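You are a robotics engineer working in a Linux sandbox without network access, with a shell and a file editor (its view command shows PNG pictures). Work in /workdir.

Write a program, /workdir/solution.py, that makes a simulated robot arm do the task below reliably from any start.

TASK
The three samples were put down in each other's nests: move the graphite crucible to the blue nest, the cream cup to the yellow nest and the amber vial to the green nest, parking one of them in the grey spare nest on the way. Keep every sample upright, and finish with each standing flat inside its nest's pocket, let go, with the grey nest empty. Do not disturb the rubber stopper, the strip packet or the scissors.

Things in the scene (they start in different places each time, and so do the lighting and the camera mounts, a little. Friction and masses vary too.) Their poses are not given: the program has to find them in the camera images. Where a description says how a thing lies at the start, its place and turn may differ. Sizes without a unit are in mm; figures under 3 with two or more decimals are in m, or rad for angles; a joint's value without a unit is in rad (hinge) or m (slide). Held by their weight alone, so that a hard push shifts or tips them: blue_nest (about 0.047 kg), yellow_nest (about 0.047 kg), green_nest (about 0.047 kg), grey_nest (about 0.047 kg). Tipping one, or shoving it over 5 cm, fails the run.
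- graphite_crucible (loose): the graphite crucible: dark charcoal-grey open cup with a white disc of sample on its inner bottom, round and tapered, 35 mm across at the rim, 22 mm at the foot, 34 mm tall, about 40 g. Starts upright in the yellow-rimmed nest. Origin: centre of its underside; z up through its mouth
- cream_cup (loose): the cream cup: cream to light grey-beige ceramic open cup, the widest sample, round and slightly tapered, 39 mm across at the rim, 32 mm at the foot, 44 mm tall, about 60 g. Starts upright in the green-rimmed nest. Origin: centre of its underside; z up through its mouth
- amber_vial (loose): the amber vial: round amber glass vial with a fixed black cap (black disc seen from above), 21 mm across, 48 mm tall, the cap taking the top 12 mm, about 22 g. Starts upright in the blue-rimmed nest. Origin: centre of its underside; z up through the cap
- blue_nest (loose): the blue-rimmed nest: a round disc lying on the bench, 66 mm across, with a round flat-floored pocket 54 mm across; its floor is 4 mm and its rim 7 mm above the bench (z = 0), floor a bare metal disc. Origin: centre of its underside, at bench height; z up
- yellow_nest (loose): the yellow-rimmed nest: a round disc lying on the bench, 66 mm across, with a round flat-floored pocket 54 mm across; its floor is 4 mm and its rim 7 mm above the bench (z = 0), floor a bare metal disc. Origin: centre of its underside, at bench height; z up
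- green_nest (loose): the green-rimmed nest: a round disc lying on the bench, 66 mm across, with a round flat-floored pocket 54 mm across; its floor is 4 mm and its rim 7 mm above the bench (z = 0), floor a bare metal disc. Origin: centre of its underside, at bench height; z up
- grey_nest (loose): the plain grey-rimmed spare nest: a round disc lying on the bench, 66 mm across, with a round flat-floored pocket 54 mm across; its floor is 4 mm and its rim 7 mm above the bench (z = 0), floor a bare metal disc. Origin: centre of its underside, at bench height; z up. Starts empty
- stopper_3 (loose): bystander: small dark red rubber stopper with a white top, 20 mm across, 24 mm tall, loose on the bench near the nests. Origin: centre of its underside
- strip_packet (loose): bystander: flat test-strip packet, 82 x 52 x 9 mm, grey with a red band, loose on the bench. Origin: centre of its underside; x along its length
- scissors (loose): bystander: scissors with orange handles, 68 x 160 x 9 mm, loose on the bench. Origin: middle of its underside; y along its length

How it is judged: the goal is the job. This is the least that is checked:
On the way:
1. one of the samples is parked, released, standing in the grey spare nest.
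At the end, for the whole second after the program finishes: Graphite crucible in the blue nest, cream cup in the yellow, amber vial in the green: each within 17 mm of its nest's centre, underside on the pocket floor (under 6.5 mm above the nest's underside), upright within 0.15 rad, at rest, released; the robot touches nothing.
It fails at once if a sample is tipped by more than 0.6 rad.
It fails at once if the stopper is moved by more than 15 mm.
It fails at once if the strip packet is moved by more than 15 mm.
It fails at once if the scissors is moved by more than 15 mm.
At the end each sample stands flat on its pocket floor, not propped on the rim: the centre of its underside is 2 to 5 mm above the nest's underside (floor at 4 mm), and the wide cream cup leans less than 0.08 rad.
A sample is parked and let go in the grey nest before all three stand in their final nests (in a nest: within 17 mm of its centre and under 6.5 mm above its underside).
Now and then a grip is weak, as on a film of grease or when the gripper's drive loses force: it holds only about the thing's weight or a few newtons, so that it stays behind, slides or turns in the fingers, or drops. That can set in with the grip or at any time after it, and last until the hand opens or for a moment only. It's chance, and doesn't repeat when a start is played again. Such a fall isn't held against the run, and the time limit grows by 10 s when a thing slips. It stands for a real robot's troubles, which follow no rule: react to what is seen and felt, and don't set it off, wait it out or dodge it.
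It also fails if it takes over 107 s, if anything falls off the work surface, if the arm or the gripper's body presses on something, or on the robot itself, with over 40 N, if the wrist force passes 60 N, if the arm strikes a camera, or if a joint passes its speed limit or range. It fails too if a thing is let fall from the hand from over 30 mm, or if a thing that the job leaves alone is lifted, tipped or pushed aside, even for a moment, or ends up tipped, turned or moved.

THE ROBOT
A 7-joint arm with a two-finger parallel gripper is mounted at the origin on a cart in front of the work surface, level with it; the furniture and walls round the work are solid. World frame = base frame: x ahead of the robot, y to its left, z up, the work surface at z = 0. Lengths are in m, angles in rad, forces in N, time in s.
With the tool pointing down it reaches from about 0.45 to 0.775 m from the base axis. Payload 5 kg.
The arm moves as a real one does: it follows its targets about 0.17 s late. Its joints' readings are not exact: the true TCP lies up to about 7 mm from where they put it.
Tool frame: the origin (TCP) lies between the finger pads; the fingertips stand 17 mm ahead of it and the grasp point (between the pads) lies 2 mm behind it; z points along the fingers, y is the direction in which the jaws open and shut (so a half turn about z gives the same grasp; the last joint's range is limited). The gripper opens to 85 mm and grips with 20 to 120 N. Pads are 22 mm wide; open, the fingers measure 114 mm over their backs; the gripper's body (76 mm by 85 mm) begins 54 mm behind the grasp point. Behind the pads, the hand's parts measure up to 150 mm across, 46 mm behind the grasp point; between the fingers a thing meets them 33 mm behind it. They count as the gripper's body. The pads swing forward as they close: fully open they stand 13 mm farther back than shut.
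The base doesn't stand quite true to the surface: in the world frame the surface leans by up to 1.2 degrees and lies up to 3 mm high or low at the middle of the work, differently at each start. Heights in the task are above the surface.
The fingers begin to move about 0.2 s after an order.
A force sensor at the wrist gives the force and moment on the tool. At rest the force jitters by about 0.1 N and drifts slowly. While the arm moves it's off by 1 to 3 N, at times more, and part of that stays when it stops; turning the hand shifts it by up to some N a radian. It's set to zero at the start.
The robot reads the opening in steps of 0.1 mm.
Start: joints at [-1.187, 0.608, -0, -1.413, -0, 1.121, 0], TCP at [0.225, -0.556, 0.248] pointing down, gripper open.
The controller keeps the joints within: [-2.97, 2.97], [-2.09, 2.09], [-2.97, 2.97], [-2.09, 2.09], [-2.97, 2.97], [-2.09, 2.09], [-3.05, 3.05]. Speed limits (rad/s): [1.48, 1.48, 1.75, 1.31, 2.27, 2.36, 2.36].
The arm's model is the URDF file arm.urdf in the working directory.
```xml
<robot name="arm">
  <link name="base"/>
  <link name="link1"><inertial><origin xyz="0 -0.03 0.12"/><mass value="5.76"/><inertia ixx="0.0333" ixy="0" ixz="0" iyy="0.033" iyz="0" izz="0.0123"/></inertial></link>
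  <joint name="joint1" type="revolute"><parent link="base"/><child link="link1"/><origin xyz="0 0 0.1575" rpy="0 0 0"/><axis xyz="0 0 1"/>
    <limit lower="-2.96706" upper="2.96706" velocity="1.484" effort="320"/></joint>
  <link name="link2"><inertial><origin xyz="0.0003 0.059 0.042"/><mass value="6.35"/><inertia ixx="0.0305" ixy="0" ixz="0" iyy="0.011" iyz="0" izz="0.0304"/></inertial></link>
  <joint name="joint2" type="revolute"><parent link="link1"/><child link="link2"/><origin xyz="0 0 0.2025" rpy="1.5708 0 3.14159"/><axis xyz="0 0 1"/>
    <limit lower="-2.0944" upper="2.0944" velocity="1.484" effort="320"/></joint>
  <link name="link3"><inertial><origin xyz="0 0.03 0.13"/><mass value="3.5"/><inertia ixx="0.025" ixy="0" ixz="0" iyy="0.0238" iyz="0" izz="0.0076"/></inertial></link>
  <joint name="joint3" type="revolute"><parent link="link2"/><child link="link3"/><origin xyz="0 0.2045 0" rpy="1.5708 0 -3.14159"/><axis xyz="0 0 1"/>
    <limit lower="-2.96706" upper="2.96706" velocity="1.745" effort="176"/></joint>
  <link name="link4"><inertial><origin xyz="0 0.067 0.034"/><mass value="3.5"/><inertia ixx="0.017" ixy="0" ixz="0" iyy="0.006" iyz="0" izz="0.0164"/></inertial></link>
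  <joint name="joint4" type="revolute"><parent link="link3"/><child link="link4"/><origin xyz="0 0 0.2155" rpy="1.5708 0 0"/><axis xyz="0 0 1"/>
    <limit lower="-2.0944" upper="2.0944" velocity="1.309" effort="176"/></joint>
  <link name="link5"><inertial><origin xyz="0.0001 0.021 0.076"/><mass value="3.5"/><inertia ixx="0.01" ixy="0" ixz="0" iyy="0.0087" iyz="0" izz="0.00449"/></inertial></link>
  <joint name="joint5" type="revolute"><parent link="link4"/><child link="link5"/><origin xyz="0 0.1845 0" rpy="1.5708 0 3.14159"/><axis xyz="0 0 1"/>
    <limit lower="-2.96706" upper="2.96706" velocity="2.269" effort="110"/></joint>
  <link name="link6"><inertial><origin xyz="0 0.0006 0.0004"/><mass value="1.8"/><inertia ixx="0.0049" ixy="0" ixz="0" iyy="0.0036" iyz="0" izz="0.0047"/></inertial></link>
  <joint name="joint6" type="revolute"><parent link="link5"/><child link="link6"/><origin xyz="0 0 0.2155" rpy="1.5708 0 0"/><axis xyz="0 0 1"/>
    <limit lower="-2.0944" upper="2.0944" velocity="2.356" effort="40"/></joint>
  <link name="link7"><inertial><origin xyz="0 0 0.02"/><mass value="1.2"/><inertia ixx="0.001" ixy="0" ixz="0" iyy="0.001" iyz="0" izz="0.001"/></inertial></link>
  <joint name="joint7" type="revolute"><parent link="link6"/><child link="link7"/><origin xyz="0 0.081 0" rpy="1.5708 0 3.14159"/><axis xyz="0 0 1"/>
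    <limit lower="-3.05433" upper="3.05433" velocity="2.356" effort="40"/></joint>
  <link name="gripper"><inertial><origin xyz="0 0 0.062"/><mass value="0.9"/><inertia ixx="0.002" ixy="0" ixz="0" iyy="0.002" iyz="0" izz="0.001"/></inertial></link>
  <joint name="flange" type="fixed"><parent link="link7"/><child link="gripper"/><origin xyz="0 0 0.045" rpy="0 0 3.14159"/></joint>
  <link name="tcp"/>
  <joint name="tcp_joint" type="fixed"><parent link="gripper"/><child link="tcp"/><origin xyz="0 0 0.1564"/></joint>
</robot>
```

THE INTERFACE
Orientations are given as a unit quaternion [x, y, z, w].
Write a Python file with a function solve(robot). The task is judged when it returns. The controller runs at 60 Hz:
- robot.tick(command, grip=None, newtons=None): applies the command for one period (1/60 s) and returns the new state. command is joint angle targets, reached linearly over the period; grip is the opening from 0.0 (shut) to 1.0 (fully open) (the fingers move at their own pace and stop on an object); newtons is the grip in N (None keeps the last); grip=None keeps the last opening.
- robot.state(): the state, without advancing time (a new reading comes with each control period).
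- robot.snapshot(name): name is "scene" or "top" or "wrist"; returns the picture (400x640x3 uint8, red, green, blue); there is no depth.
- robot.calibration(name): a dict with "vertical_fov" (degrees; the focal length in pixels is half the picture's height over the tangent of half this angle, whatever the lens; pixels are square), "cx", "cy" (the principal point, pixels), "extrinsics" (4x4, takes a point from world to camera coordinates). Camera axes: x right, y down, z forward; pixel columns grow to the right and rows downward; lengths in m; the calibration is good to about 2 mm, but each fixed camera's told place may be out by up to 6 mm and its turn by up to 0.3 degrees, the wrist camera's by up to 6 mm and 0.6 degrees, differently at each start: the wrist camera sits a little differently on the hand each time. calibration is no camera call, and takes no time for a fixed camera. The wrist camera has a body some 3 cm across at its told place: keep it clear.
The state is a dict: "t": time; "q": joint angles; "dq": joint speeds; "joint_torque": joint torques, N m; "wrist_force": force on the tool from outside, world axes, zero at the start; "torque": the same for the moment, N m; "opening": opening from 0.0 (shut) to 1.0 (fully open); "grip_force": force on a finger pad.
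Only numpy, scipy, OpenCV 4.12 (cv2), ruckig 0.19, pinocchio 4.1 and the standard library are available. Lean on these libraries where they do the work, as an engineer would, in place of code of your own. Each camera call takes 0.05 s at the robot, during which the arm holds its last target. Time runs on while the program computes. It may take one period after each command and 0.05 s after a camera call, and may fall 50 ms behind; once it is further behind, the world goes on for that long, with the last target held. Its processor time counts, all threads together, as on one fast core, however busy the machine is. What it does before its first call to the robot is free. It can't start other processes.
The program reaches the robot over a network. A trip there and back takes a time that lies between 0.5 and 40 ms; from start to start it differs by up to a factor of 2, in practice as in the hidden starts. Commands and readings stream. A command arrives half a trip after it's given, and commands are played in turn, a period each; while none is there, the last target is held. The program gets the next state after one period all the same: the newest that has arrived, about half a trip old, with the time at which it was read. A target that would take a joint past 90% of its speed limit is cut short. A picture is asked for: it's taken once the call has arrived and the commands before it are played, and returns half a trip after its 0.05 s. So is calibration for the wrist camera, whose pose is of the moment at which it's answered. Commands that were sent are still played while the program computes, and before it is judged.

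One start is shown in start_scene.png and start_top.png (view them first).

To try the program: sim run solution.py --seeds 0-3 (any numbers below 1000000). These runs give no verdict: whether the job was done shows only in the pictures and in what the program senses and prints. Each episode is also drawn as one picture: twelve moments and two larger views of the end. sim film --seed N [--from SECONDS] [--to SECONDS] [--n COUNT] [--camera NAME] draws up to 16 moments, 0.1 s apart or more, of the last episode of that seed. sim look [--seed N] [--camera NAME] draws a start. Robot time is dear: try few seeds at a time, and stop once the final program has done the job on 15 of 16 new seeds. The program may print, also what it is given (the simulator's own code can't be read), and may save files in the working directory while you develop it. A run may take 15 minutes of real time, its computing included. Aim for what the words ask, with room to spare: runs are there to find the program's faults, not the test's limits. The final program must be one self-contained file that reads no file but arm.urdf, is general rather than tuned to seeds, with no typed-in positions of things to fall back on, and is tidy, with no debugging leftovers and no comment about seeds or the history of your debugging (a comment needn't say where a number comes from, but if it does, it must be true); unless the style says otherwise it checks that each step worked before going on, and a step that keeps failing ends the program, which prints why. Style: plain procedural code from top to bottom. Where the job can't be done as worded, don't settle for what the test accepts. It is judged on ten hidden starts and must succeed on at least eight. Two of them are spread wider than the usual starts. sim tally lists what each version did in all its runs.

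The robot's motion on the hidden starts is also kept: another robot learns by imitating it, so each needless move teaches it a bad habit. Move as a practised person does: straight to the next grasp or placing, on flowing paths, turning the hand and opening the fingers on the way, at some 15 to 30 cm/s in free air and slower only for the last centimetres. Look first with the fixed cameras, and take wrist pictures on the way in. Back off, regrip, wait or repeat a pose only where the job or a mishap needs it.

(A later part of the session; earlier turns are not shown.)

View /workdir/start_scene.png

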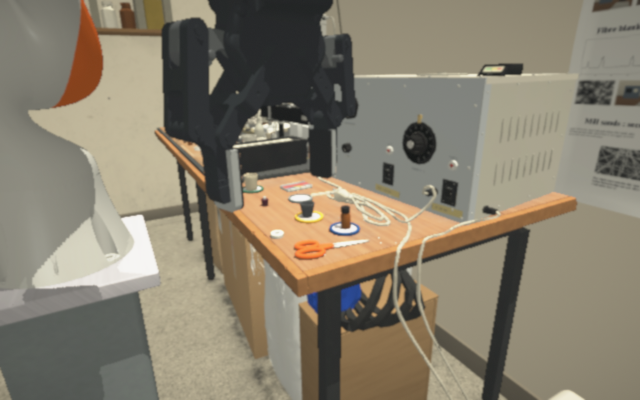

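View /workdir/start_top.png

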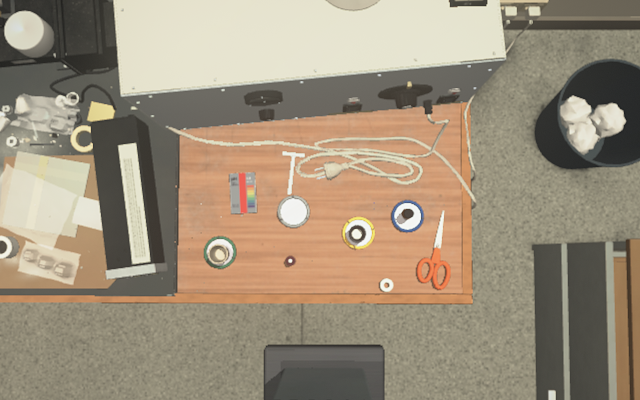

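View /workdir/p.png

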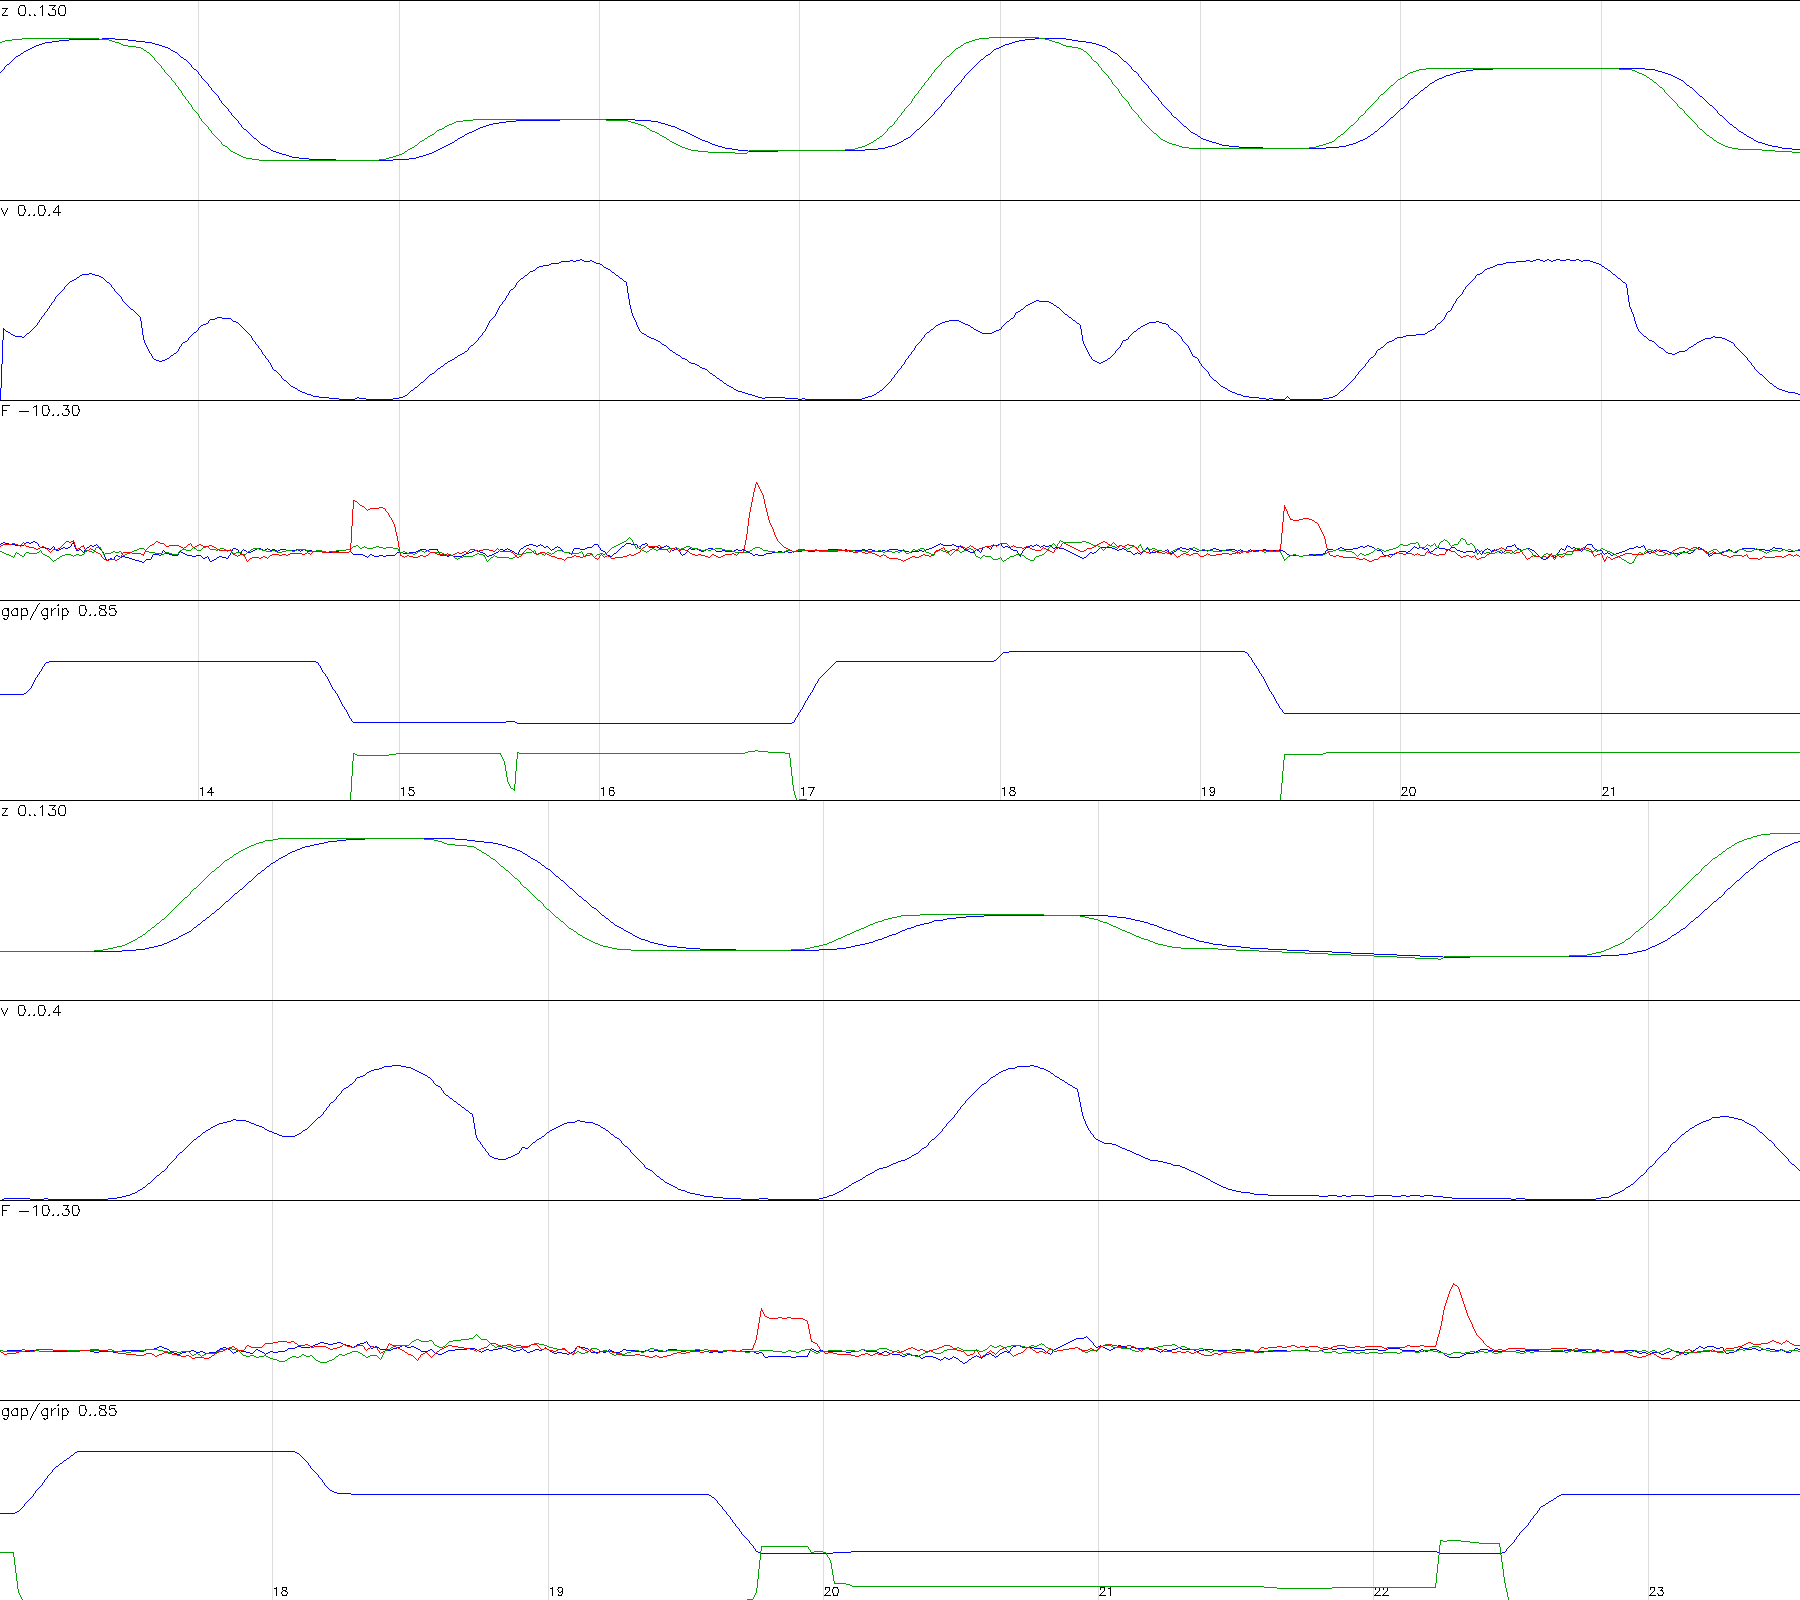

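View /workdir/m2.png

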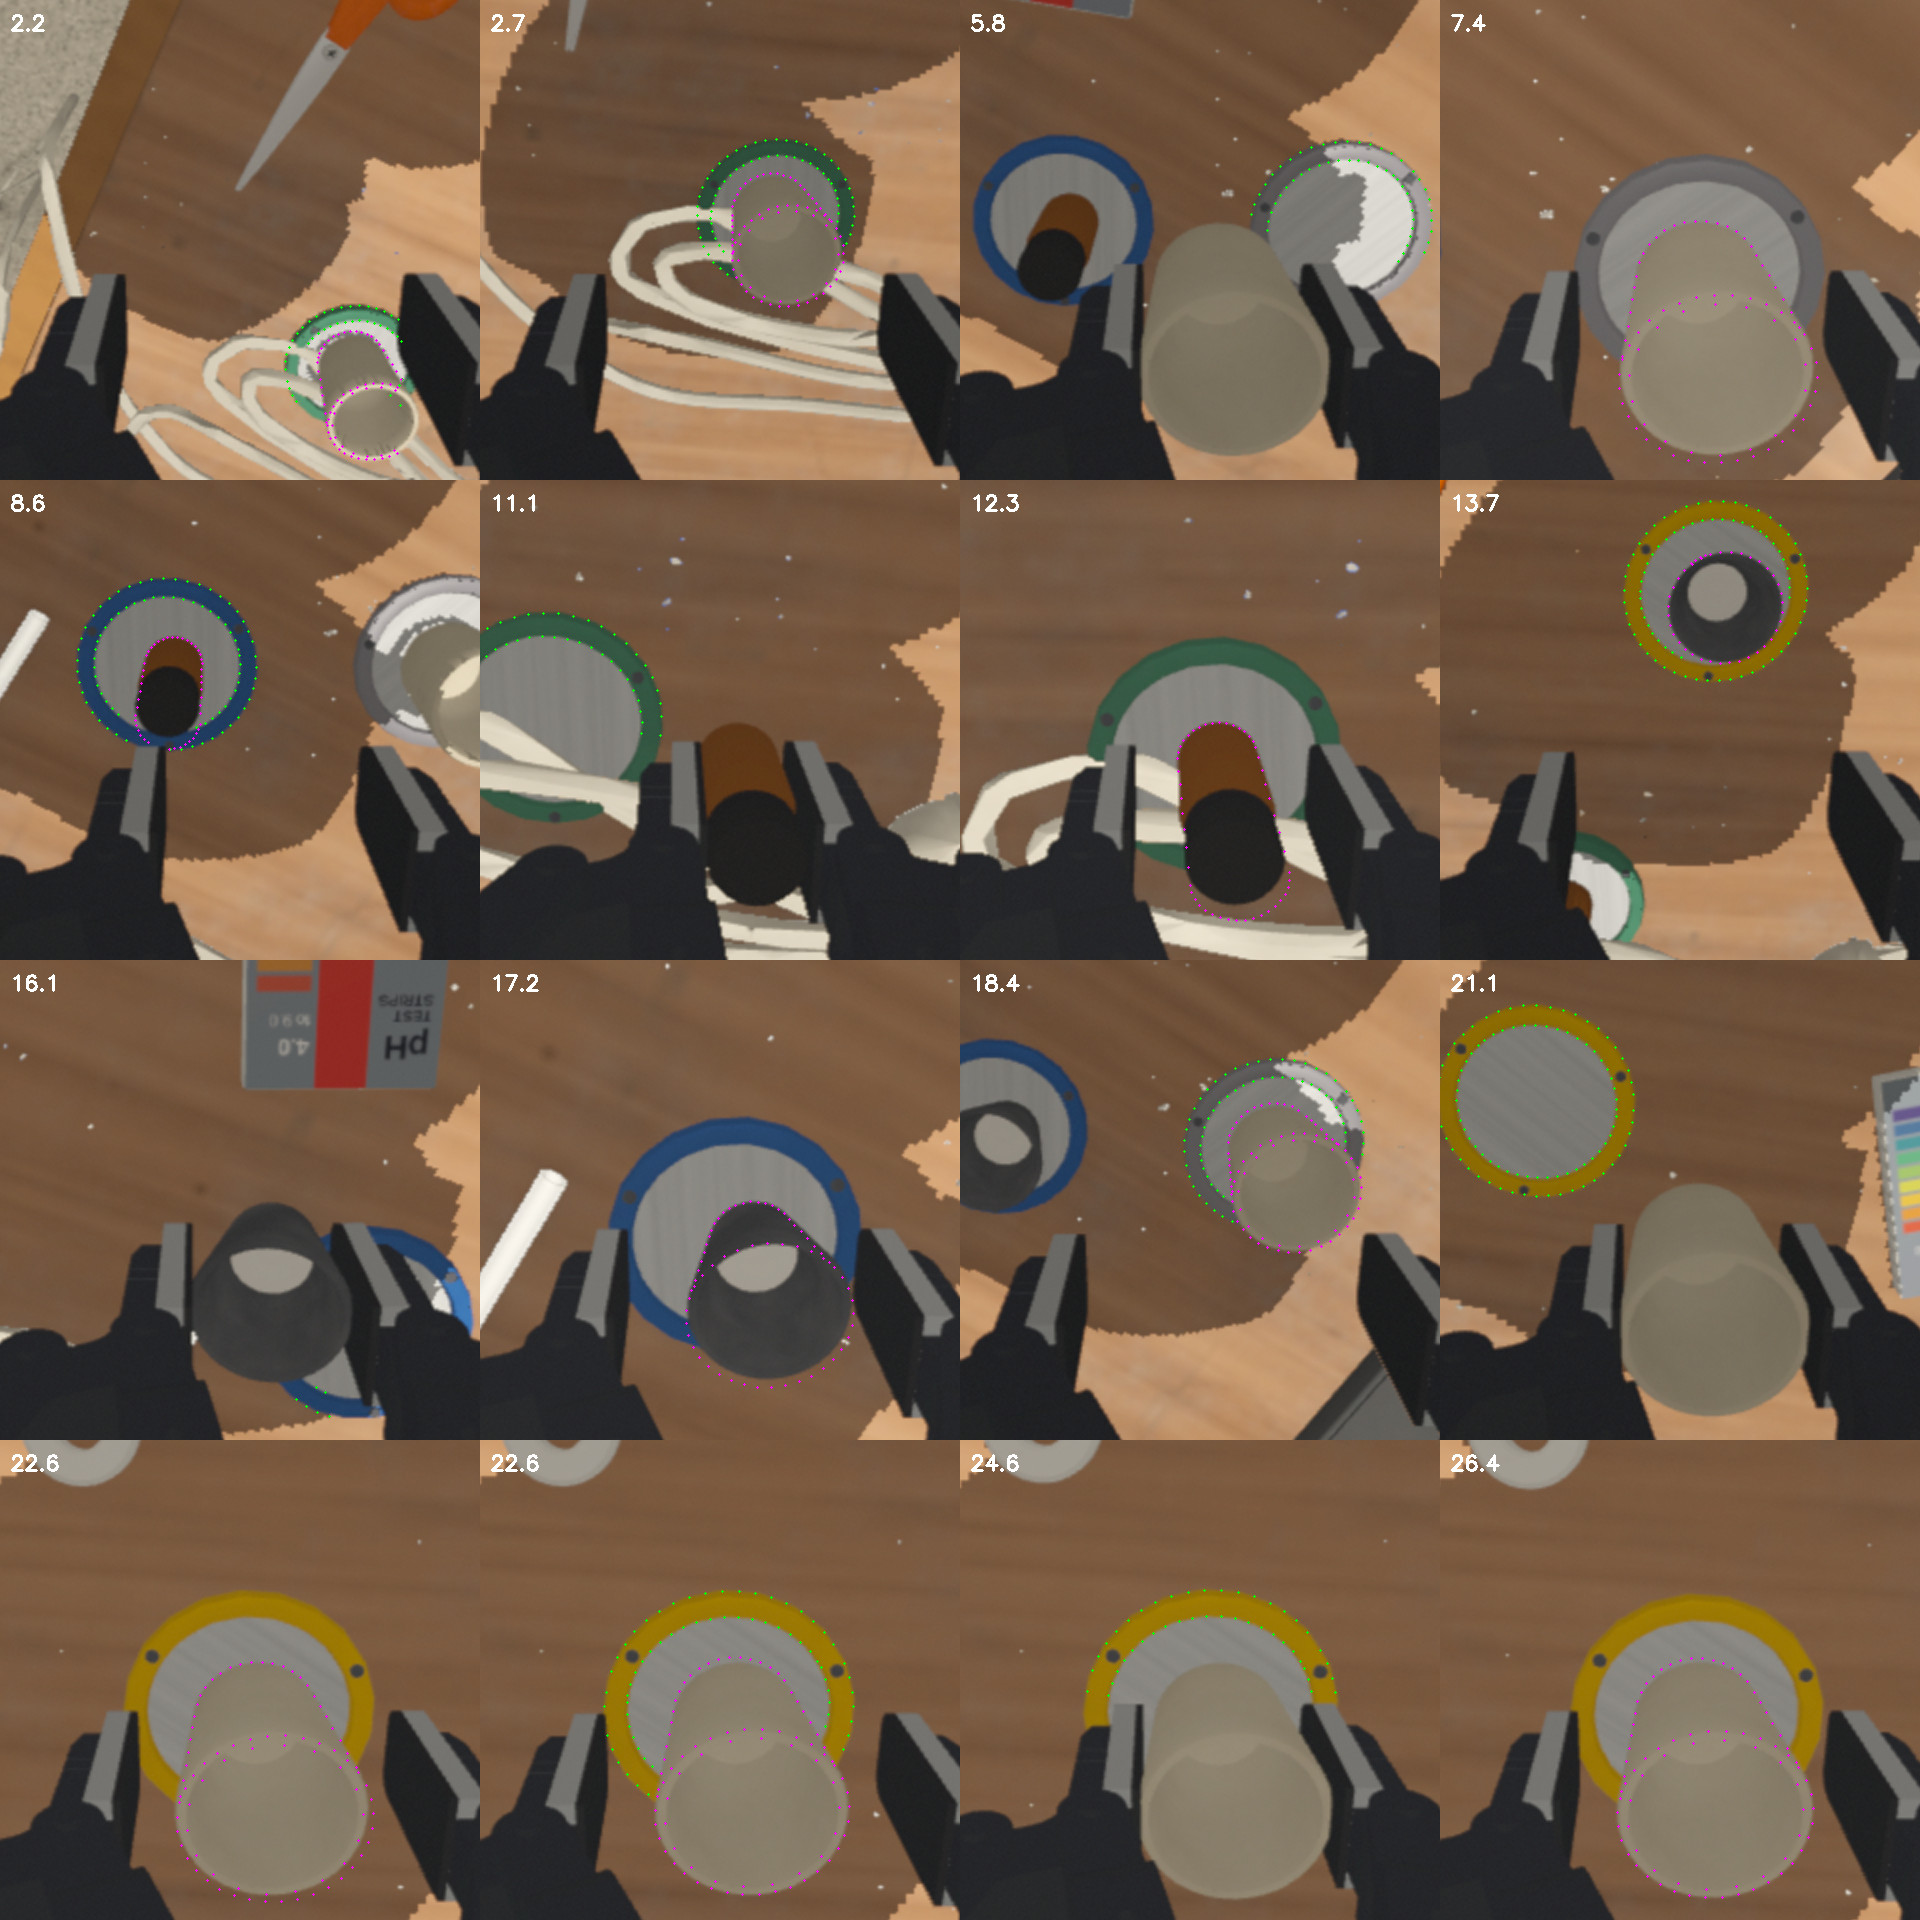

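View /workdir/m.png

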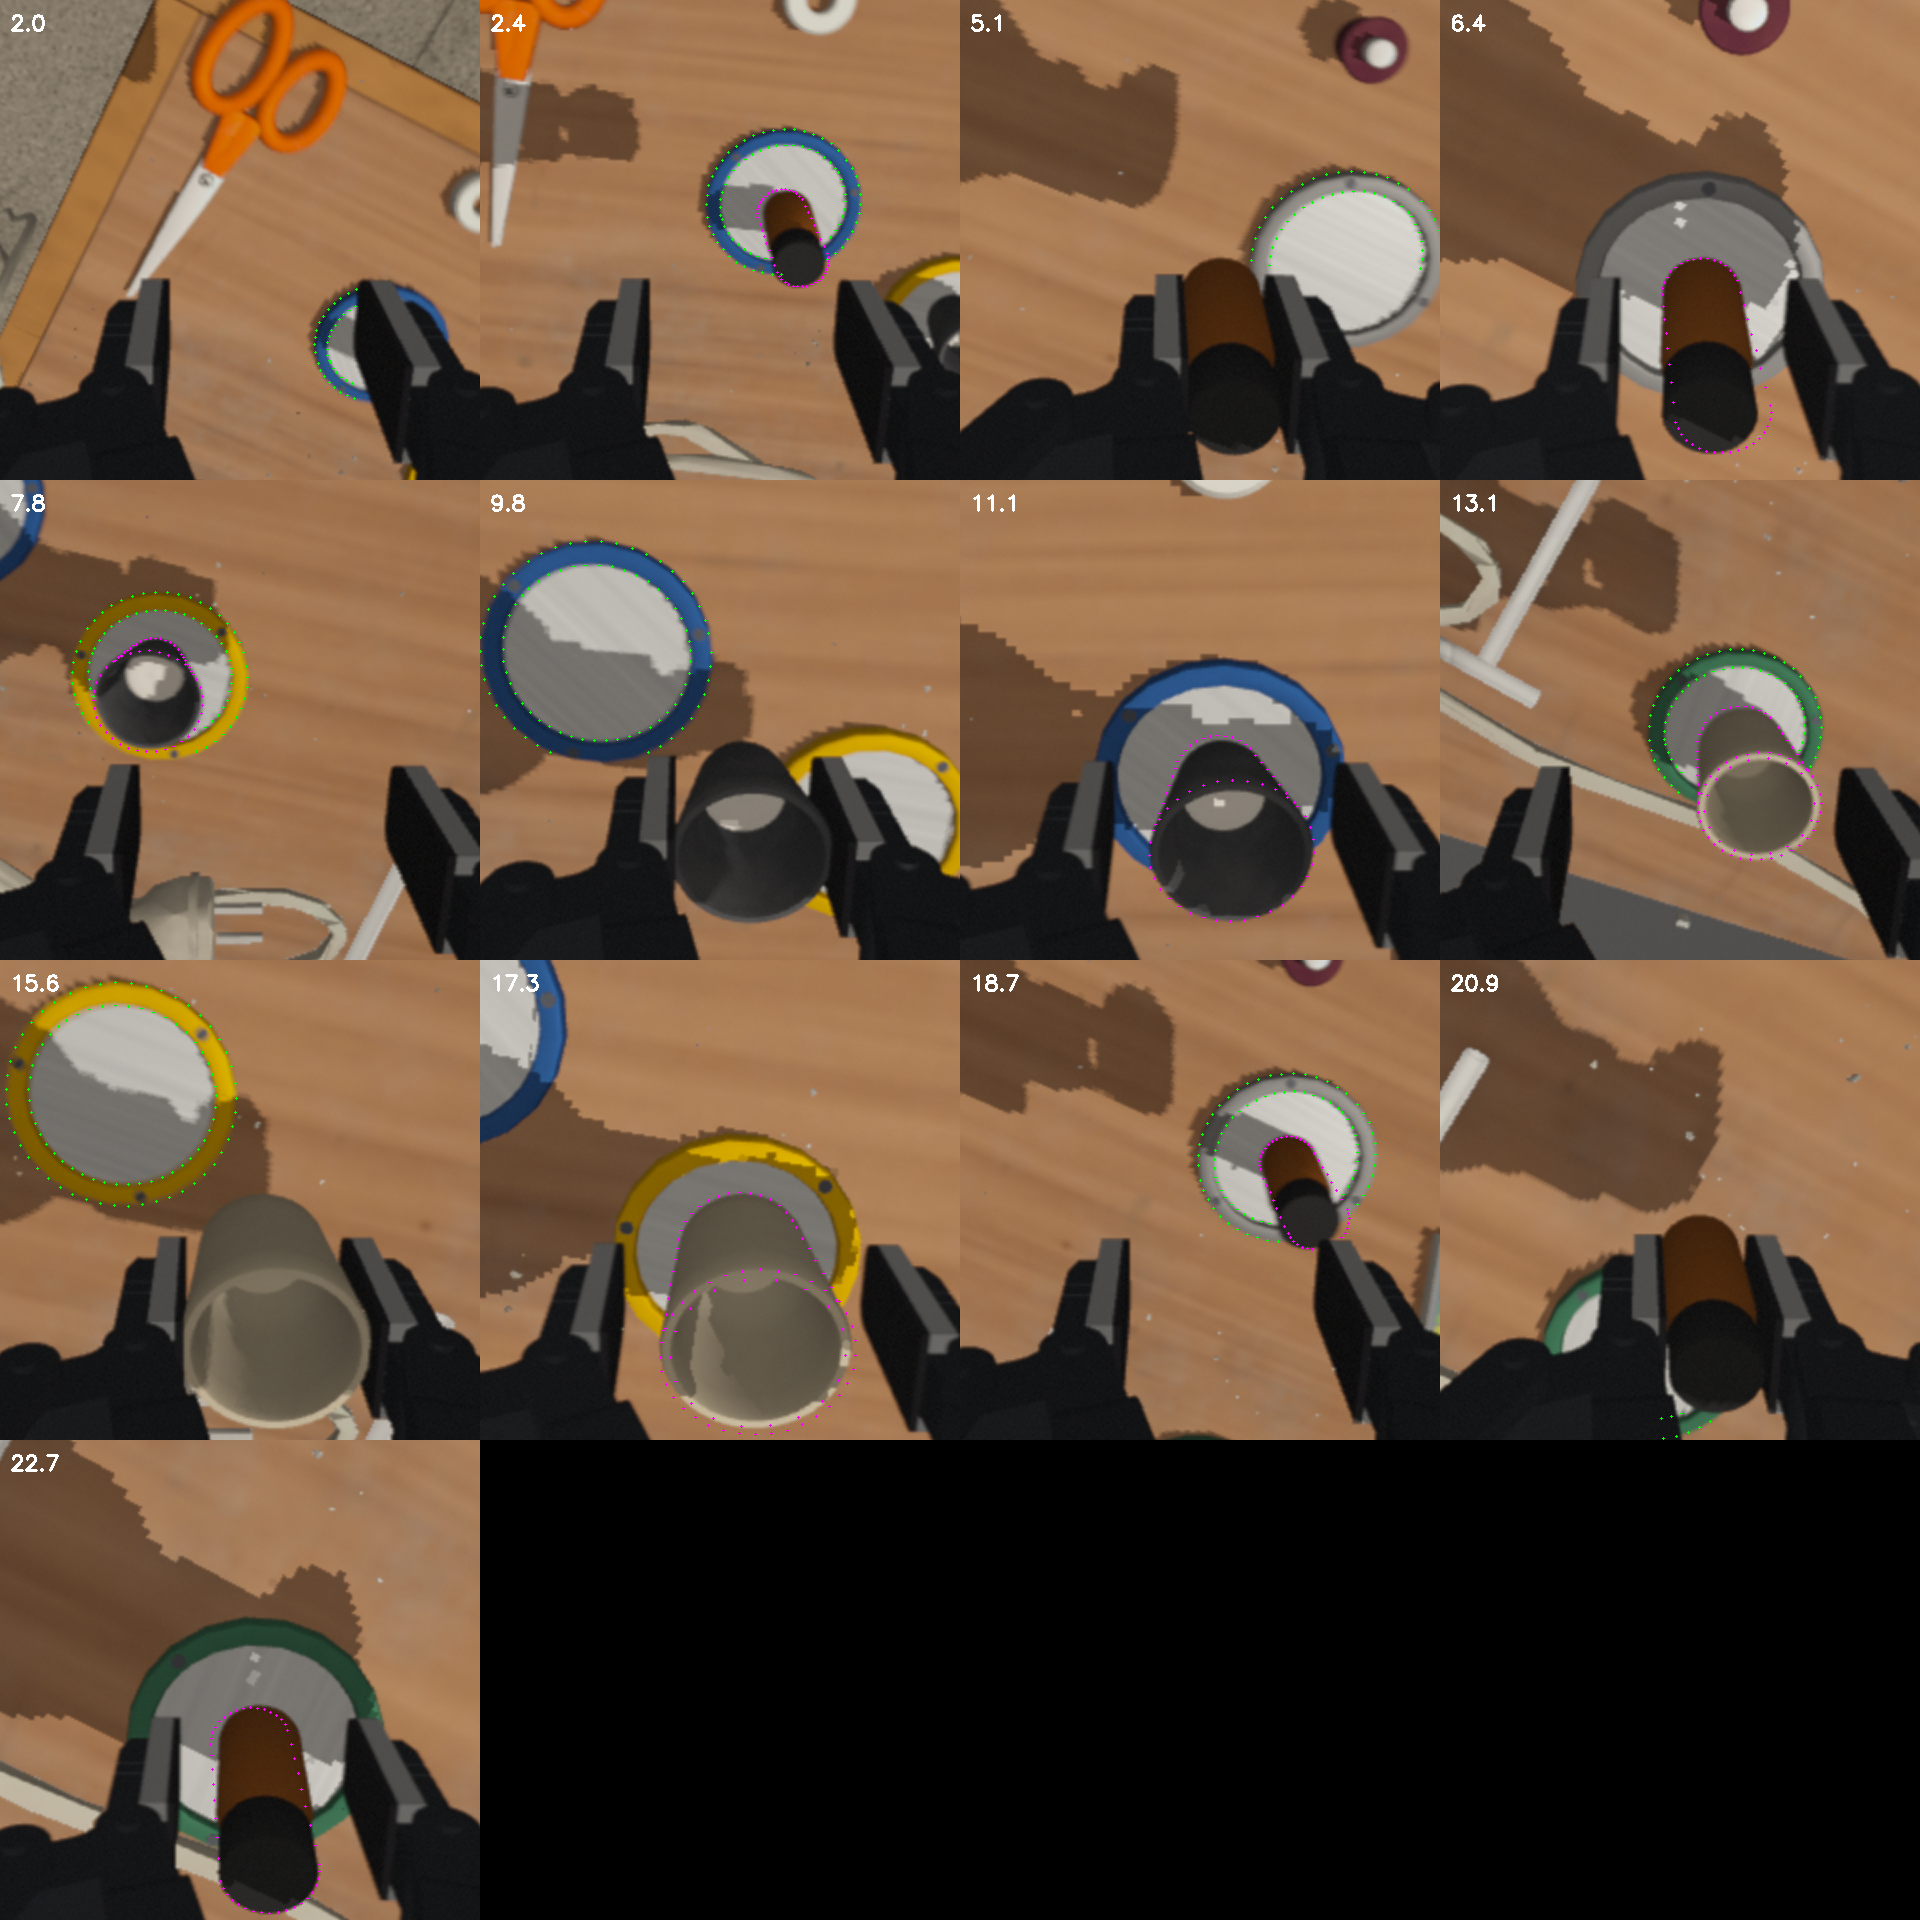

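```bash
cd /workdir; python - <<'E'
s=open('solution.py').read()
def rep(a,b,new):
    global s
    i=s.index(a);j=s.index(b,i) if b else len(s);s=s[:i]+new+s[j:]
def sub(a,b):
    global s
    assert a in s,a
    s=s.replace(a,b)
sub('width=0.039, hold=0.030','width=0.039, hold=0.032');sub('width=0.021, hold=0.027','width=0.021, hold=0.035')
rep('# Motion.\n','# Direction in log','''# Motion.
EMPTY_SPEED, LOADED_SPEED, RISE_SPEED, CREEP_SPEED = 0.28, 0.21, 0.18, 0.009
ACCELERATION, JERK, TURN_SPEED = 0.8, 4.0, 1.5
LOOK_HEIGHT = 0.105                         # TCP above the bench: the fingers clear every sample
CARRY_HEIGHT = 0.042                        # a carried sample's underside: it clears the stopper
TOUCH_MARGIN = 0.0035                       # a set-down creeps from this far above the floor
TOUCH_NEWTONS, BUMP_NEWTONS = 2.5, 10.0

''')
rep('def draw_outline','# An outline is','''def draw_outline(view, outline, place):
    """An outline's visible pixels, their normals, their colour changes and their motion with place.

    A place is (x, y, z, lean along x, lean along y).
    """
    points, tangents, changes = outline(place[:3])
    lever = (points[:, 2:] - place[2])
    points = points + lever * [place[3], place[4], 0]
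    pixels = project(view, points)
    along = project(view, points + 1e-4 * tangents) - pixels
    normals = np.c_[along[:, 1], -along[:, 0]] / np.linalg.norm(along, axis=1)[:, None]
    motion = np.stack([project(view, points + 1e-4 * axis) - pixels for axis in np.eye(3)], -1) / 1e-4
    motion = np.concatenate([motion, motion[..., :2] * lever[..., None]], -1)
    keep = in_sight(view, pixels)
    return pixels[keep], normals[keep], changes[keep], motion[keep]


def fit_outline(view, outline, guess, reach, heights, rise_spread, lean_spread=1e-4):
    """Lay an outline on the picture's edges: a grid search, then robust least squares.

    The search covers `reach` sideways of the guessed position and `heights` above it; the spreads
    are standard deviations. Returns the place and the share of the outline that lies on edges.
    """
    guess = np.r_[guess, 0, 0]
    pixels, normals, changes, motion = draw_outline(view, outline, guess)
    if len(pixels) < 15:
        return guess, 0.0
    line = 0.0012 * np.arange(-int(reach / 0.0012), int(reach / 0.0012) + 1)
    shifts = np.stack(np.meshgrid(line, line, heights, 0, 0), -1).reshape(-1, 5)
    shifts = shifts[np.hypot(shifts[:, 0], shifts[:, 1]) <= reach]
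    strength, _ = edge_strength(view, pixels[:, None] + shifts @ motion.transpose(0, 2, 1),
                                1.5 * normals, changes)
    place = guess + shifts[(strength / (strength + 0.25)).mean(0).argmax()]

    prior = np.diag(1 / np.square([reach, reach, rise_spread, lean_spread, lean_spread]))
    for span in (6, 4, 2.5, 2) if lean_spread > 0.01 else (3, 2.5, 2):
        pixels, normals, changes, motion = draw_outline(view, outline, place)
        if len(pixels) < 15:
            return guess, 0.0
        offsets = np.arange(-span, span + 0.1, 0.25)
        strength, light = edge_strength(view, pixels[:, None] + offsets[:, None] * normals[:, None],
                                        normals, changes)
        peak = (strength * light).argmax(1)
        miss, strength = offsets[peak], strength[np.arange(len(peak)), peak]
        trust = strength / (strength + 0.25) * (np.abs(miss) < span) / 4
        slope = np.einsum("ni,nij->nj", normals, motion)
        step = np.zeros(5)
        for _ in range(4):
            weighted = slope.T * trust / (1 + ((miss - slope @ step) / (span / 3)) ** 2)
            step = np.linalg.solve(weighted @ slope + prior, weighted @ miss + prior @ (guess - place))
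        place = place + step
    return place, np.mean((np.abs(miss - slope @ step) < 1) & (strength > 0.07))


''')
rep('def sample_outline','# ---------------------------------------------------------------- first','''def sample_outline(name, position, eye):
    """An upright sample's silhouette: the far side of its top, the near side of its foot, its flanks."""
    foot, top, height = (SAMPLES[name][key] for key in ("foot", "top", "height"))
    out = spokes(40)
    sight = eye - position
    taper = (top - foot) / height
    cone_radius = foot + taper * sight[2]
    near = out @ sight > cone_radius
    points = [position + np.where(near[:, None], foot * out, top * out + height * UP)]
    tangents = [np.cross(UP, out)]
    distance = np.hypot(sight[0], sight[1])
    if abs(cone_radius) < 0.9 * distance:
        share = np.linspace(0.1, 0.9, 7)[:, None]
        for side in (1, -1):
            angle = np.arctan2(sight[1], sight[0]) + side * np.arccos(cone_radius / distance)
            flank = np.array([np.cos(angle), np.sin(angle), 0])
            points.append(position + foot * flank + share * height * (taper * flank + UP))
            tangents.append(np.tile(side * (taper * flank + UP), (len(share), 1)))
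    points = np.vstack(points)
    change = np.zeros(3) if name == "cup" else DARKER       # the cup may be lighter or darker
    return points, np.vstack(tangents), np.tile(change, (len(points), 1))


def find_nest(view, colour, guess, reach, name, sample_position):
    """The nest's position within reach of the guess, or None. The named sample may hide part of it."""
    eye = view["pose"][:3, 3]
    place, support = fit_outline(view, lambda at: nest_outline(colour, at, eye, name, sample_position),
                                 guess, reach, (-reach / 5, reach / 5), reach / 4)
    return place[:3] if support > 0.25 else None


def fit_sample(view, name, guess, reach, heights=(0,), rise_spread=0.001, lean_spread=0.03):
    """The sample's position near the guess, taken below its middle, and how well it fits there."""
    eye = view["pose"][:3, 3]
    place, support = fit_outline(view, lambda at: sample_outline(name, at, eye), guess, reach, heights,
                                 rise_spread, lean_spread)
    return place[:3] + SAMPLES[name]["height"] / 2 * np.r_[place[3:], 0], support


''')
rep('    shift, support = fit_outline(view, pad','    if support < 0.5','''    shift, support = fit_outline(view, pad_outline, np.zeros(3), 0.01, np.linspace(-0.008, 0.008, 9), 0.01)
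''')
sub('-= shift\n','-= shift[:3]\n')
sub('stopper=stopper, aligned=False,','stopper=stopper, sighted=set(),')
rep('def plan_job','        second = owner','''def plan_job(scene, hand):
    """The four moves (sample, nest) with the shortest way. The vial tips easily and is moved once."""
    owner = {shape["home"]: name for name, shape in SAMPLES.items()}
    plans = []
    for parked in ("crucible", "cup"):
''')
sub('second = owner[shape["start"]]','second = owner[SAMPLES[parked]["start"]]')
rep('def plan_move','def yield_to','''def plan_move(arm, goal, cruise, gap):
    """A move up to the height `cruise`, across, and down to the goal, with rounded corners.

    The way across is straight, or bowed outward where the arm can't fold tightly enough. The
    goal's x, y and z may be changed in flight. The jaws are set to `gap` on the way.
    """
    start, end = arm["pose"].copy(), np.array(goal)
    loaded = arm["held"] is not None
    speed = LOADED_SPEED if loaded else EMPTY_SPEED
    length = max(np.linalg.norm((end - start)[:2]), abs(end[3] - start[3]) * speed / TURN_SPEED, 1e-4)
    share = np.linspace(0.05, 0.95, 19)[:, None]
    line = start + share * (end - start)
    middle = line[len(line) // 2, :2]
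    outward = np.r_[middle / np.linalg.norm(middle), 0, 0, 0]
    wrist_radius = np.hypot(line[:, 0], line[:, 1]) + WRIST_TO_TCP * line[:, 4]
    shortfall = min(INNER_REACH, wrist_radius[0], wrist_radius[-1]) - wrist_radius
    bow = max(0, np.max(shortfall / (4 * share * (1 - share))[:, 0]))

    limits = ruckig.InputParameter(1)
    limits.target_position = [length]
    limits.max_velocity, limits.max_acceleration, limits.max_jerk = [speed], [ACCELERATION], [JERK]
    across = ruckig.Trajectory(1)
    ruckig.Ruckig(1).calculate(limits, across)

    trim = ruckig.InputParameter(3)         # the sideways correction, and the height
    trim.current_position = [0, 0, start[2]]
    trim.synchronization = ruckig.Synchronization.No
    trim.max_acceleration, trim.max_jerk = [ACCELERATION] * 3, [2 * JERK, 2 * JERK, JERK]

    # The hand goes straight up until the fingers would be clear of a sample left standing there.
    leave_height = min(start[2] + (0.02 if loaded else 0.03), cruise - 0.005)
    leave_height = max(leave_height, cruise - 0.04)
    return dict(start=start, end=end, goal=end[:3].copy(), bow=bow * outward, cruise=cruise, gap=gap,
                leave_height=leave_height, descent_lead=0.28 if loaded else 0.37, length=length,
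                across=across, time=0.0, trim=trim, generator=ruckig.Ruckig(3, DT),
                output=ruckig.OutputParameter(3))


def fly(arm, move, until_left=-np.inf):
    """Play a move to its end, or until its way across has `until_left` seconds to go.

    Returns None, or the mishap that interrupted it: "lost" or "bumped".
    """
    trim, duration = move["trim"], move["across"].duration
    glide_speed = (move["start"][2] - move["cruise"]) / duration
    forces = [arm["state"]["wrist_force"]]
    while duration - move["time"] > until_left:
        if move["time"] > 0 or arm["pose"][2] > move["leave_height"]:
            move["time"] += DT
        if arm["pose"][2] > move["cruise"] - 0.01:
            arm["gap"] = move["gap"]
        correction = move["goal"][:2] - move["end"][:2]
        descending = move["time"] > max(0, duration - move["descent_lead"])
        if not descending:
            z = move["cruise"]
        elif np.linalg.norm(correction - trim.current_position[:2]) > 0.005:
            z = max(move["goal"][2], move["cruise"] - 0.025)
        else:
            z = move["goal"][2]
        trim.target_position = [*correction, z]
        trim.max_velocity = [0.1, 0.1, glide_speed if glide_speed > 0.01 and not descending else RISE_SPEED]
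        result = move["generator"].update(trim, move["output"])
        move["output"].pass_to_input(trim)

        share = move["across"].at_time(min(move["time"], duration))[0][0] / move["length"]
        pose = move["start"] + share * (move["end"] - move["start"]) + 4 * share * (1 - share) * move["bow"]
        pose[:2] += trim.current_position[:2]
        pose[2] = trim.current_position[2]
        command(arm, pose)

        forces.append(arm["state"]["wrist_force"])
        if sample_lost(arm):
            return "lost"
        if descending and forces[-1][2] - min(force[2] for force in forces[-10:]) > BUMP_NEWTONS:
            yield_to_contact(arm)
            return "bumped"
        if move["time"] >= duration and result == ruckig.Result.Finished:
            break
    return None


''')
sub('''def plan_move''','''def sample_lost(arm):
    return arm["held"] is not None and jaw_gap(arm) < arm["held"] - 0.005


def plan_move''')
rep('def lower_to_touch','def obstacles','''def lower_to_touch(arm, depth):
    """Creep down until the wrist feels the load rest, the load is lost, or `depth` is used up."""
    forces = [arm["state"]["wrist_force"][2]]
    for _ in range(round(depth / CREEP_SPEED / DT)):
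        command(arm, arm["pose"] - [0, 0, CREEP_SPEED * DT, 0, 0])
        forces.append(arm["state"]["wrist_force"][2])
        if forces[-1] - min(forces[-15:]) > TOUCH_NEWTONS:
            yield_to_contact(arm)
            return
        if sample_lost(arm):
            return


''')
rep('def carrying_height','# ---------------------------------------------------------------- the steps','''def carrying_height(scene, name, source, target):
    """The TCP's height that takes the sample over whatever stands along the way."""
    underside = max([CARRY_HEIGHT] + [height + 0.018 for at, radius, height in obstacles(scene, name)
                                      if distance_to_segment(at[:2], source[:2], target[:2]) < radius + 0.055])
    return max(source[2], target[2]) - FLOOR + underside + SAMPLES[name]["hold"]


''')
rep('def sight_sample','def solve','''def sight_nest(view, scene, colour, name, sample_position):
    """Update a nest's position from a wrist picture. Returns the shift, which is zero if unseen."""
    reach = 0.008 if colour in scene["sighted"] else 0.014 if scene["sighted"] else 0.024
    found = find_nest(view, colour, scene["nests"][colour], reach, name, sample_position)
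    if found is None:
        return np.zeros(3)
    shift = found - scene["nests"][colour]
    if not scene["sighted"]:                # the top camera's error is much the same all over the bench
        scene["nests"] = {key: at + shift for key, at in scene["nests"].items()}
        scene["samples"] = {key: at if key == name else at + shift for key, at in scene["samples"].items()}
        if scene["stopper"] is not None:
            scene["stopper"] = scene["stopper"] + shift
    scene["nests"][colour] = found
    scene["sighted"].add(colour)
    return shift


def note_sample(scene, name, position):
    """Record where a sample stands, and in which nest's pocket, if any."""
    play = POCKET_RADIUS - SAMPLES[name]["foot"] - 0.002
    inside = [colour for colour, at in scene["nests"].items() if np.linalg.norm((position - at)[:2]) < play]
    scene["samples"][name] = position
    scene["standing_in"][name] = inside[0] if inside else None


def sight_sample(view, scene, name):
    """Update a sample's position, and its nest's, from a wrist picture. True if it was seen upright."""
    guess, colour = scene["samples"][name], scene["standing_in"][name]
    if colour:
        guess = guess + sight_nest(view, scene, colour, name, guess)
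    position, support = fit_sample(view, name, guess, 0.012)
    if support < SAMPLE_SUPPORT:
        return False
    note_sample(scene, name, position)
    return True


def search_sample(arm, scene, name):
    """After a mishap, look from above for the sample round the place where it was last known."""
    centre = scene["samples"][name]
    bench = min(scene["nests"].values(), key=lambda at: np.linalg.norm(at - centre))[2]
    goal = np.r_[centre[:2], bench + LOOK_HEIGHT + 0.02, choose_yaw(scene, name, centre), choose_tilt(centre)]
    fly(arm, plan_move(arm, goal, goal[2], SAMPLES[name]["width"] + JAW_ROOM))
    pause(arm, 0.15)
    view = wrist_view(arm)
    centre = np.r_[centre[:2], bench + FLOOR / 2]
    for guesses in ([centre], centre + 0.03 * spokes(6), centre + 0.06 * spokes(12)):
        fits = [fit_sample(view, name, guess, 0.02, rise_spread=0.002, lean_spread=0.08) for guess in guesses]
        fits = [(position, support) for position, support in fits if support > SEARCH_SUPPORT
                and all(np.linalg.norm((position - at)[:2]) > radius for at, radius, _ in obstacles(scene, name))]
        if fits:
            note_sample(scene, name, max(fits, key=lambda fit: fit[1])[0])
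            return sight_sample(view, scene, name)
    return False


def grip(arm, name):
    """Shut the fingers. True if they have stopped at the sample's width."""
    arm["gap"] = 0.0
    gaps = []
    for tick in range(75):
        pause(arm, DT)
        gaps.append(jaw_gap(arm))
        if tick > 20 and gaps[-4] - gaps[-1] < 0.0003 and gaps[-1] < gaps[0] - 0.005:
            break
    if abs(jaw_gap(arm) - SAMPLES[name]["width"]) > 0.006:
        return False
    arm["held"] = jaw_gap(arm)
    return True


def release(arm, name):
    arm["held"] = None
    arm["gap"] = SAMPLES[name]["width"] + JAW_ROOM
    for _ in range(90):
        pause(arm, DT)
        if jaw_gap(arm) > arm["gap"] - 0.008:
            return
    raise JobFailed("the fingers do not open")


def pick(arm, scene, name, target):
    """Fly to the sample and grip it. Returns None, or what went wrong."""
    shape, position = SAMPLES[name], scene["samples"][name]
    cruise = position[2] - FLOOR + LOOK_HEIGHT + (0 if scene["sighted"] else 0.01)
    goal = [*(position + shape["hold"] * UP), choose_yaw(scene, name, position), choose_tilt(position, target)]
    move = plan_move(arm, goal, cruise, shape["width"] + JAW_ROOM)
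    if fly(arm, move, until_left=0.2):
        return "the hand met something on the way"
    if not sight_sample(wrist_view(arm), scene, name):
        return "it is not seen where it was expected"
    move["goal"] = scene["samples"][name] + shape["hold"] * UP
    if fly(arm, move):
        return "the fingers met something on the way down"
    if not grip(arm, name):
        release(arm, name)
        return "the fingers did not close on it"
    return None


def held_offset(view, name):
    """From the TCP to the gripped sample's underside, allowing for a slide in the fingers."""
    tcp, hold = view["hand"][:3, 3], SAMPLES[name]["hold"]
    position, support = fit_sample(view, name, tcp - hold * UP, 0.003, np.arange(0.002, -0.026, -0.001), 0.01)
    slid = support > SAMPLE_SUPPORT and tcp[2] - position[2] > hold + 0.002
    return position - tcp if slid else -hold * UP


def place(arm, scene, name, colour):
    """Carry the gripped sample to the nest and stand it there. Returns None, or what went wrong."""
    source, floor = scene["samples"][name], scene["nests"][colour] + FLOOR * UP
    goal = [*(floor + (SAMPLES[name]["hold"] + TOUCH_MARGIN) * UP), choose_yaw(scene, name, floor), arm["pose"][4]]
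    move = plan_move(arm, goal, carrying_height(scene, name, source, floor), 0.0)
    mishap = fly(arm, move, until_left=0.08)
    if not mishap:
        view = wrist_view(arm)
        offset = held_offset(view, name)
        floor = floor + sight_nest(view, scene, colour, name, view["hand"][:3, 3] + offset)
        move["goal"] = floor + TOUCH_MARGIN * UP - offset
        mishap = fly(arm, move)
    if not mishap:
        lower_to_touch(arm, TOUCH_MARGIN + 0.008 + move["goal"][2] - floor[2] - TOUCH_MARGIN - SAMPLES[name]["hold"])

    note_sample(scene, name, np.r_[tool_frame(arm["state"]["q"])[:2, 3], floor[2]])
    if sample_lost(arm):
        arm["held"] = None
        return "it slipped out of the fingers"
    release(arm, name)
    if not sight_sample(wrist_view(arm), scene, name) or scene["standing_in"][name] != colour:
        return "it is not seen standing in the pocket"
    return None


def move_sample(arm, scene, name, colour):
    for _ in range(ATTEMPTS):
        trouble = pick(arm, scene, name, scene["nests"][colour]) or place(arm, scene, name, colour)
        if trouble:
            print(f"{name}: {trouble}")
            if not search_sample(arm, scene, name):
                raise JobFailed(f"the {name} is not found standing upright; it may have fallen over")
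        if scene["standing_in"][name] == colour:
            print(f"{name} stands in the {colour} nest")
            return
    raise JobFailed(f"the {name} could not be put in the {colour} nest in {ATTEMPTS} attempts")


def withdraw(arm, scene):
    """Raise the fingers clear of the last sample."""
    goal = arm["pose"].copy()
    goal[2] = max(goal[2], max(at[2] for at in scene["nests"].values()) + LOOK_HEIGHT)
    fly(arm, plan_move(arm, goal, goal[2], arm["gap"]))


''')
sub('withdraw(arm)\n','withdraw(arm, scene)\n')
sub('FLOOR, RIM = 0.004, 0.007','FLOOR, RIM, POCKET_RADIUS = 0.004, 0.007, 0.027')
sub('DARKER = np.full(3, -0.58)\n','DARKER = np.full(3, -0.58)\nSAMPLE_SUPPORT, SEARCH_SUPPORT = 0.5, 0.7   # share of a silhouette that must lie on edges\n')
open('solution.py','w').write(s)
E
cat > off.py <<'E'
import pickle,glob,numpy as np,solution as S,time
np.set_printoptions(precision=1,suppress=True,linewidth=170)
pos={k:[] for k in S.SAMPLES};neg={k:[] for k in S.SAMPLES};rng=np.random.default_rng(0)
for f in sorted(glob.glob('d/run*'))[:7]:
    L=pickle.load(open(f,'rb'));F=[x for x in L['fits'] if x['view']['hand'] is not None];held=[]
    for i,x in enumerate(F):
        v=x['view'];name=x['var'][-1]
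        if x['who']=='find_sample':
            p,q=S.fit_sample(v,name,x['guess'],.012);pos[name].append((q,np.linalg.norm(p-x['p'])*1e3))
            for g in x['guess']+.055*S.spokes(6):
                neg[name].append(S.fit_sample(v,name,g,.02,rise_spread=.002,lean_spread=.08)[1])
        elif v['gap']<S.SAMPLES[name]['width']+.003:
            tcp=v['hand'][:3,3];h={'crucible':.025,'cup':.03,'vial':.027}[name];t=time.time()
            p,q=S.fit_sample(v,name,tcp-h*S.UP,.003,np.arange(.002,-.026,-.001),.01);held.append(f'{name} {(p-tcp+h*S.UP)*1e3} {q:.2f} {time.time()-t:.3f}')
            for n in S.SAMPLES: neg[n].append(S.fit_sample(v,n,x['p']+.004*S.UP,.012)[1])
    print(held,[round(float(e[3]),1) for e in L['ev']])
for k in pos:print(k,np.sort(np.array(pos[k])[:,0])*100,np.array(pos[k])[:,1].max(),np.sort(neg[k])[-12:]*100)
E
python off.py
```

```text
['crucible [ 1.1  0.5 -1.8] 0.92 0.006', 'cup [-0.   0.   0.7] 0.84 0.004', 'vial [-0.1 -0.1  0.6] 0.88 0.006', 'crucible [ 0.9  0.7 -1. ] 0.95 0.006'] [7.2, 5.2, 3.2, 5.2]
['cup [1.2 0.3 0.3] 0.73 0.005', 'vial [ 2.   0.4 -2.9] 0.82 0.006', 'crucible [ 0.1  0.2 -1.5] 0.97 0.006', 'cup [0.6 0.5 1.6] 0.69 0.006'] [2.9, 1.1, 2.6, 1.2]
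['vial [ 2.7  1.2 -2.5] 0.66 0.005', 'crucible [ 2.6  0.5 -1.5] 0.79 0.004', 'cup [-0.2  0.6  0.8] 0.82 0.004', 'vial [ 1.3  2.  -2.5] 0.69 0.004'] [0.0, 1.6, 2.9, -0.6]
['cup [ 1.   0.8 -2. ] 0.85 0.004', 'vial [ 2.   0.9 -6.9] 0.79 0.004', 'crucible [-0.6  1.4 -3.6] 0.47 0.005', 'cup [ 1.3  0.4 -2. ] 0.87 0.005', 'cup [ 0.8  0.5 -0.8] 0.85 0.005'] [2.1, 0.3, -1.2, 0.9, 0.9]
['vial [ 0.5  0.2 -0.5] 0.81 0.004', 'crucible [ 1.6  0.6 -2.2] 0.90 0.005', 'cup [-0.2  0.6  0.2] 0.79 0.004', 'vial [-0.3 -0.1 -0.3] 0.84 0.006'] [-0.5, 1.5, 4.5, 4.9]
['cup [ 0.9  1.2 -2.6] 0.69 0.005', 'vial [-2.  -0.2  1.1] 0.88 0.003', 'crucible [ 0.8  0.6 -1.8] 1.00 0.004', 'cup [ 0.9  0.9 -2.5] 0.75 0.003'] [0.3, 1.3, 2.3, 3.9]
['vial [ 0.1 -0.1 -0.7] 0.94 0.003', 'crucible [ 0.8  0.5 -2.7] 0.88 0.003', 'cup [0.4 0.6 0.2] 0.82 0.004', 'cup [ 0.7  0.8 -1. ] 0.90 0.004', 'vial [ 0.8  0.2 -0.2] 0.94 0.006'] [0.1, 0.9, 4.0, 1.0, -0.6]
crucible [ 68.5  70.4  72.2  74.1  75.   75.9  77.5  77.8  87.   88.9  88.9  90.7  96.3  96.3  98.1  98.1 100. ] 1.0473456604038116 [29.2 29.6 30.  31.5 32.5 33.3 33.3 36.6 40.9 41.4 42.1 46.4]
cup [48.1 56.8 58.1 59.3 64.8 66.7 66.7 68.8 70.4 70.4 74.1 75.9 75.9 75.9 77.8 77.8 79.6 79.6 85.2 85.2 87.  87.  87.  88.9 92.6 94.4 98.1] 2.386116480360553 [44.4 50.  50.  52.6 52.9 53.3 57.1 58.3 77.5 82.1 92.3 97.5]
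vial [  0.    0.   63.   67.3  74.1  79.6  80.   81.5  83.3  85.2  85.7  87.   88.9  88.9  90.7  90.7  90.7  94.4  94.4  98.1 100.  100.  100. ] 1.939750296892916 [33.3 36.  36.4 38.6 41.7 42.1 42.6 47.4 47.6 50.  53.3 61.1]
```

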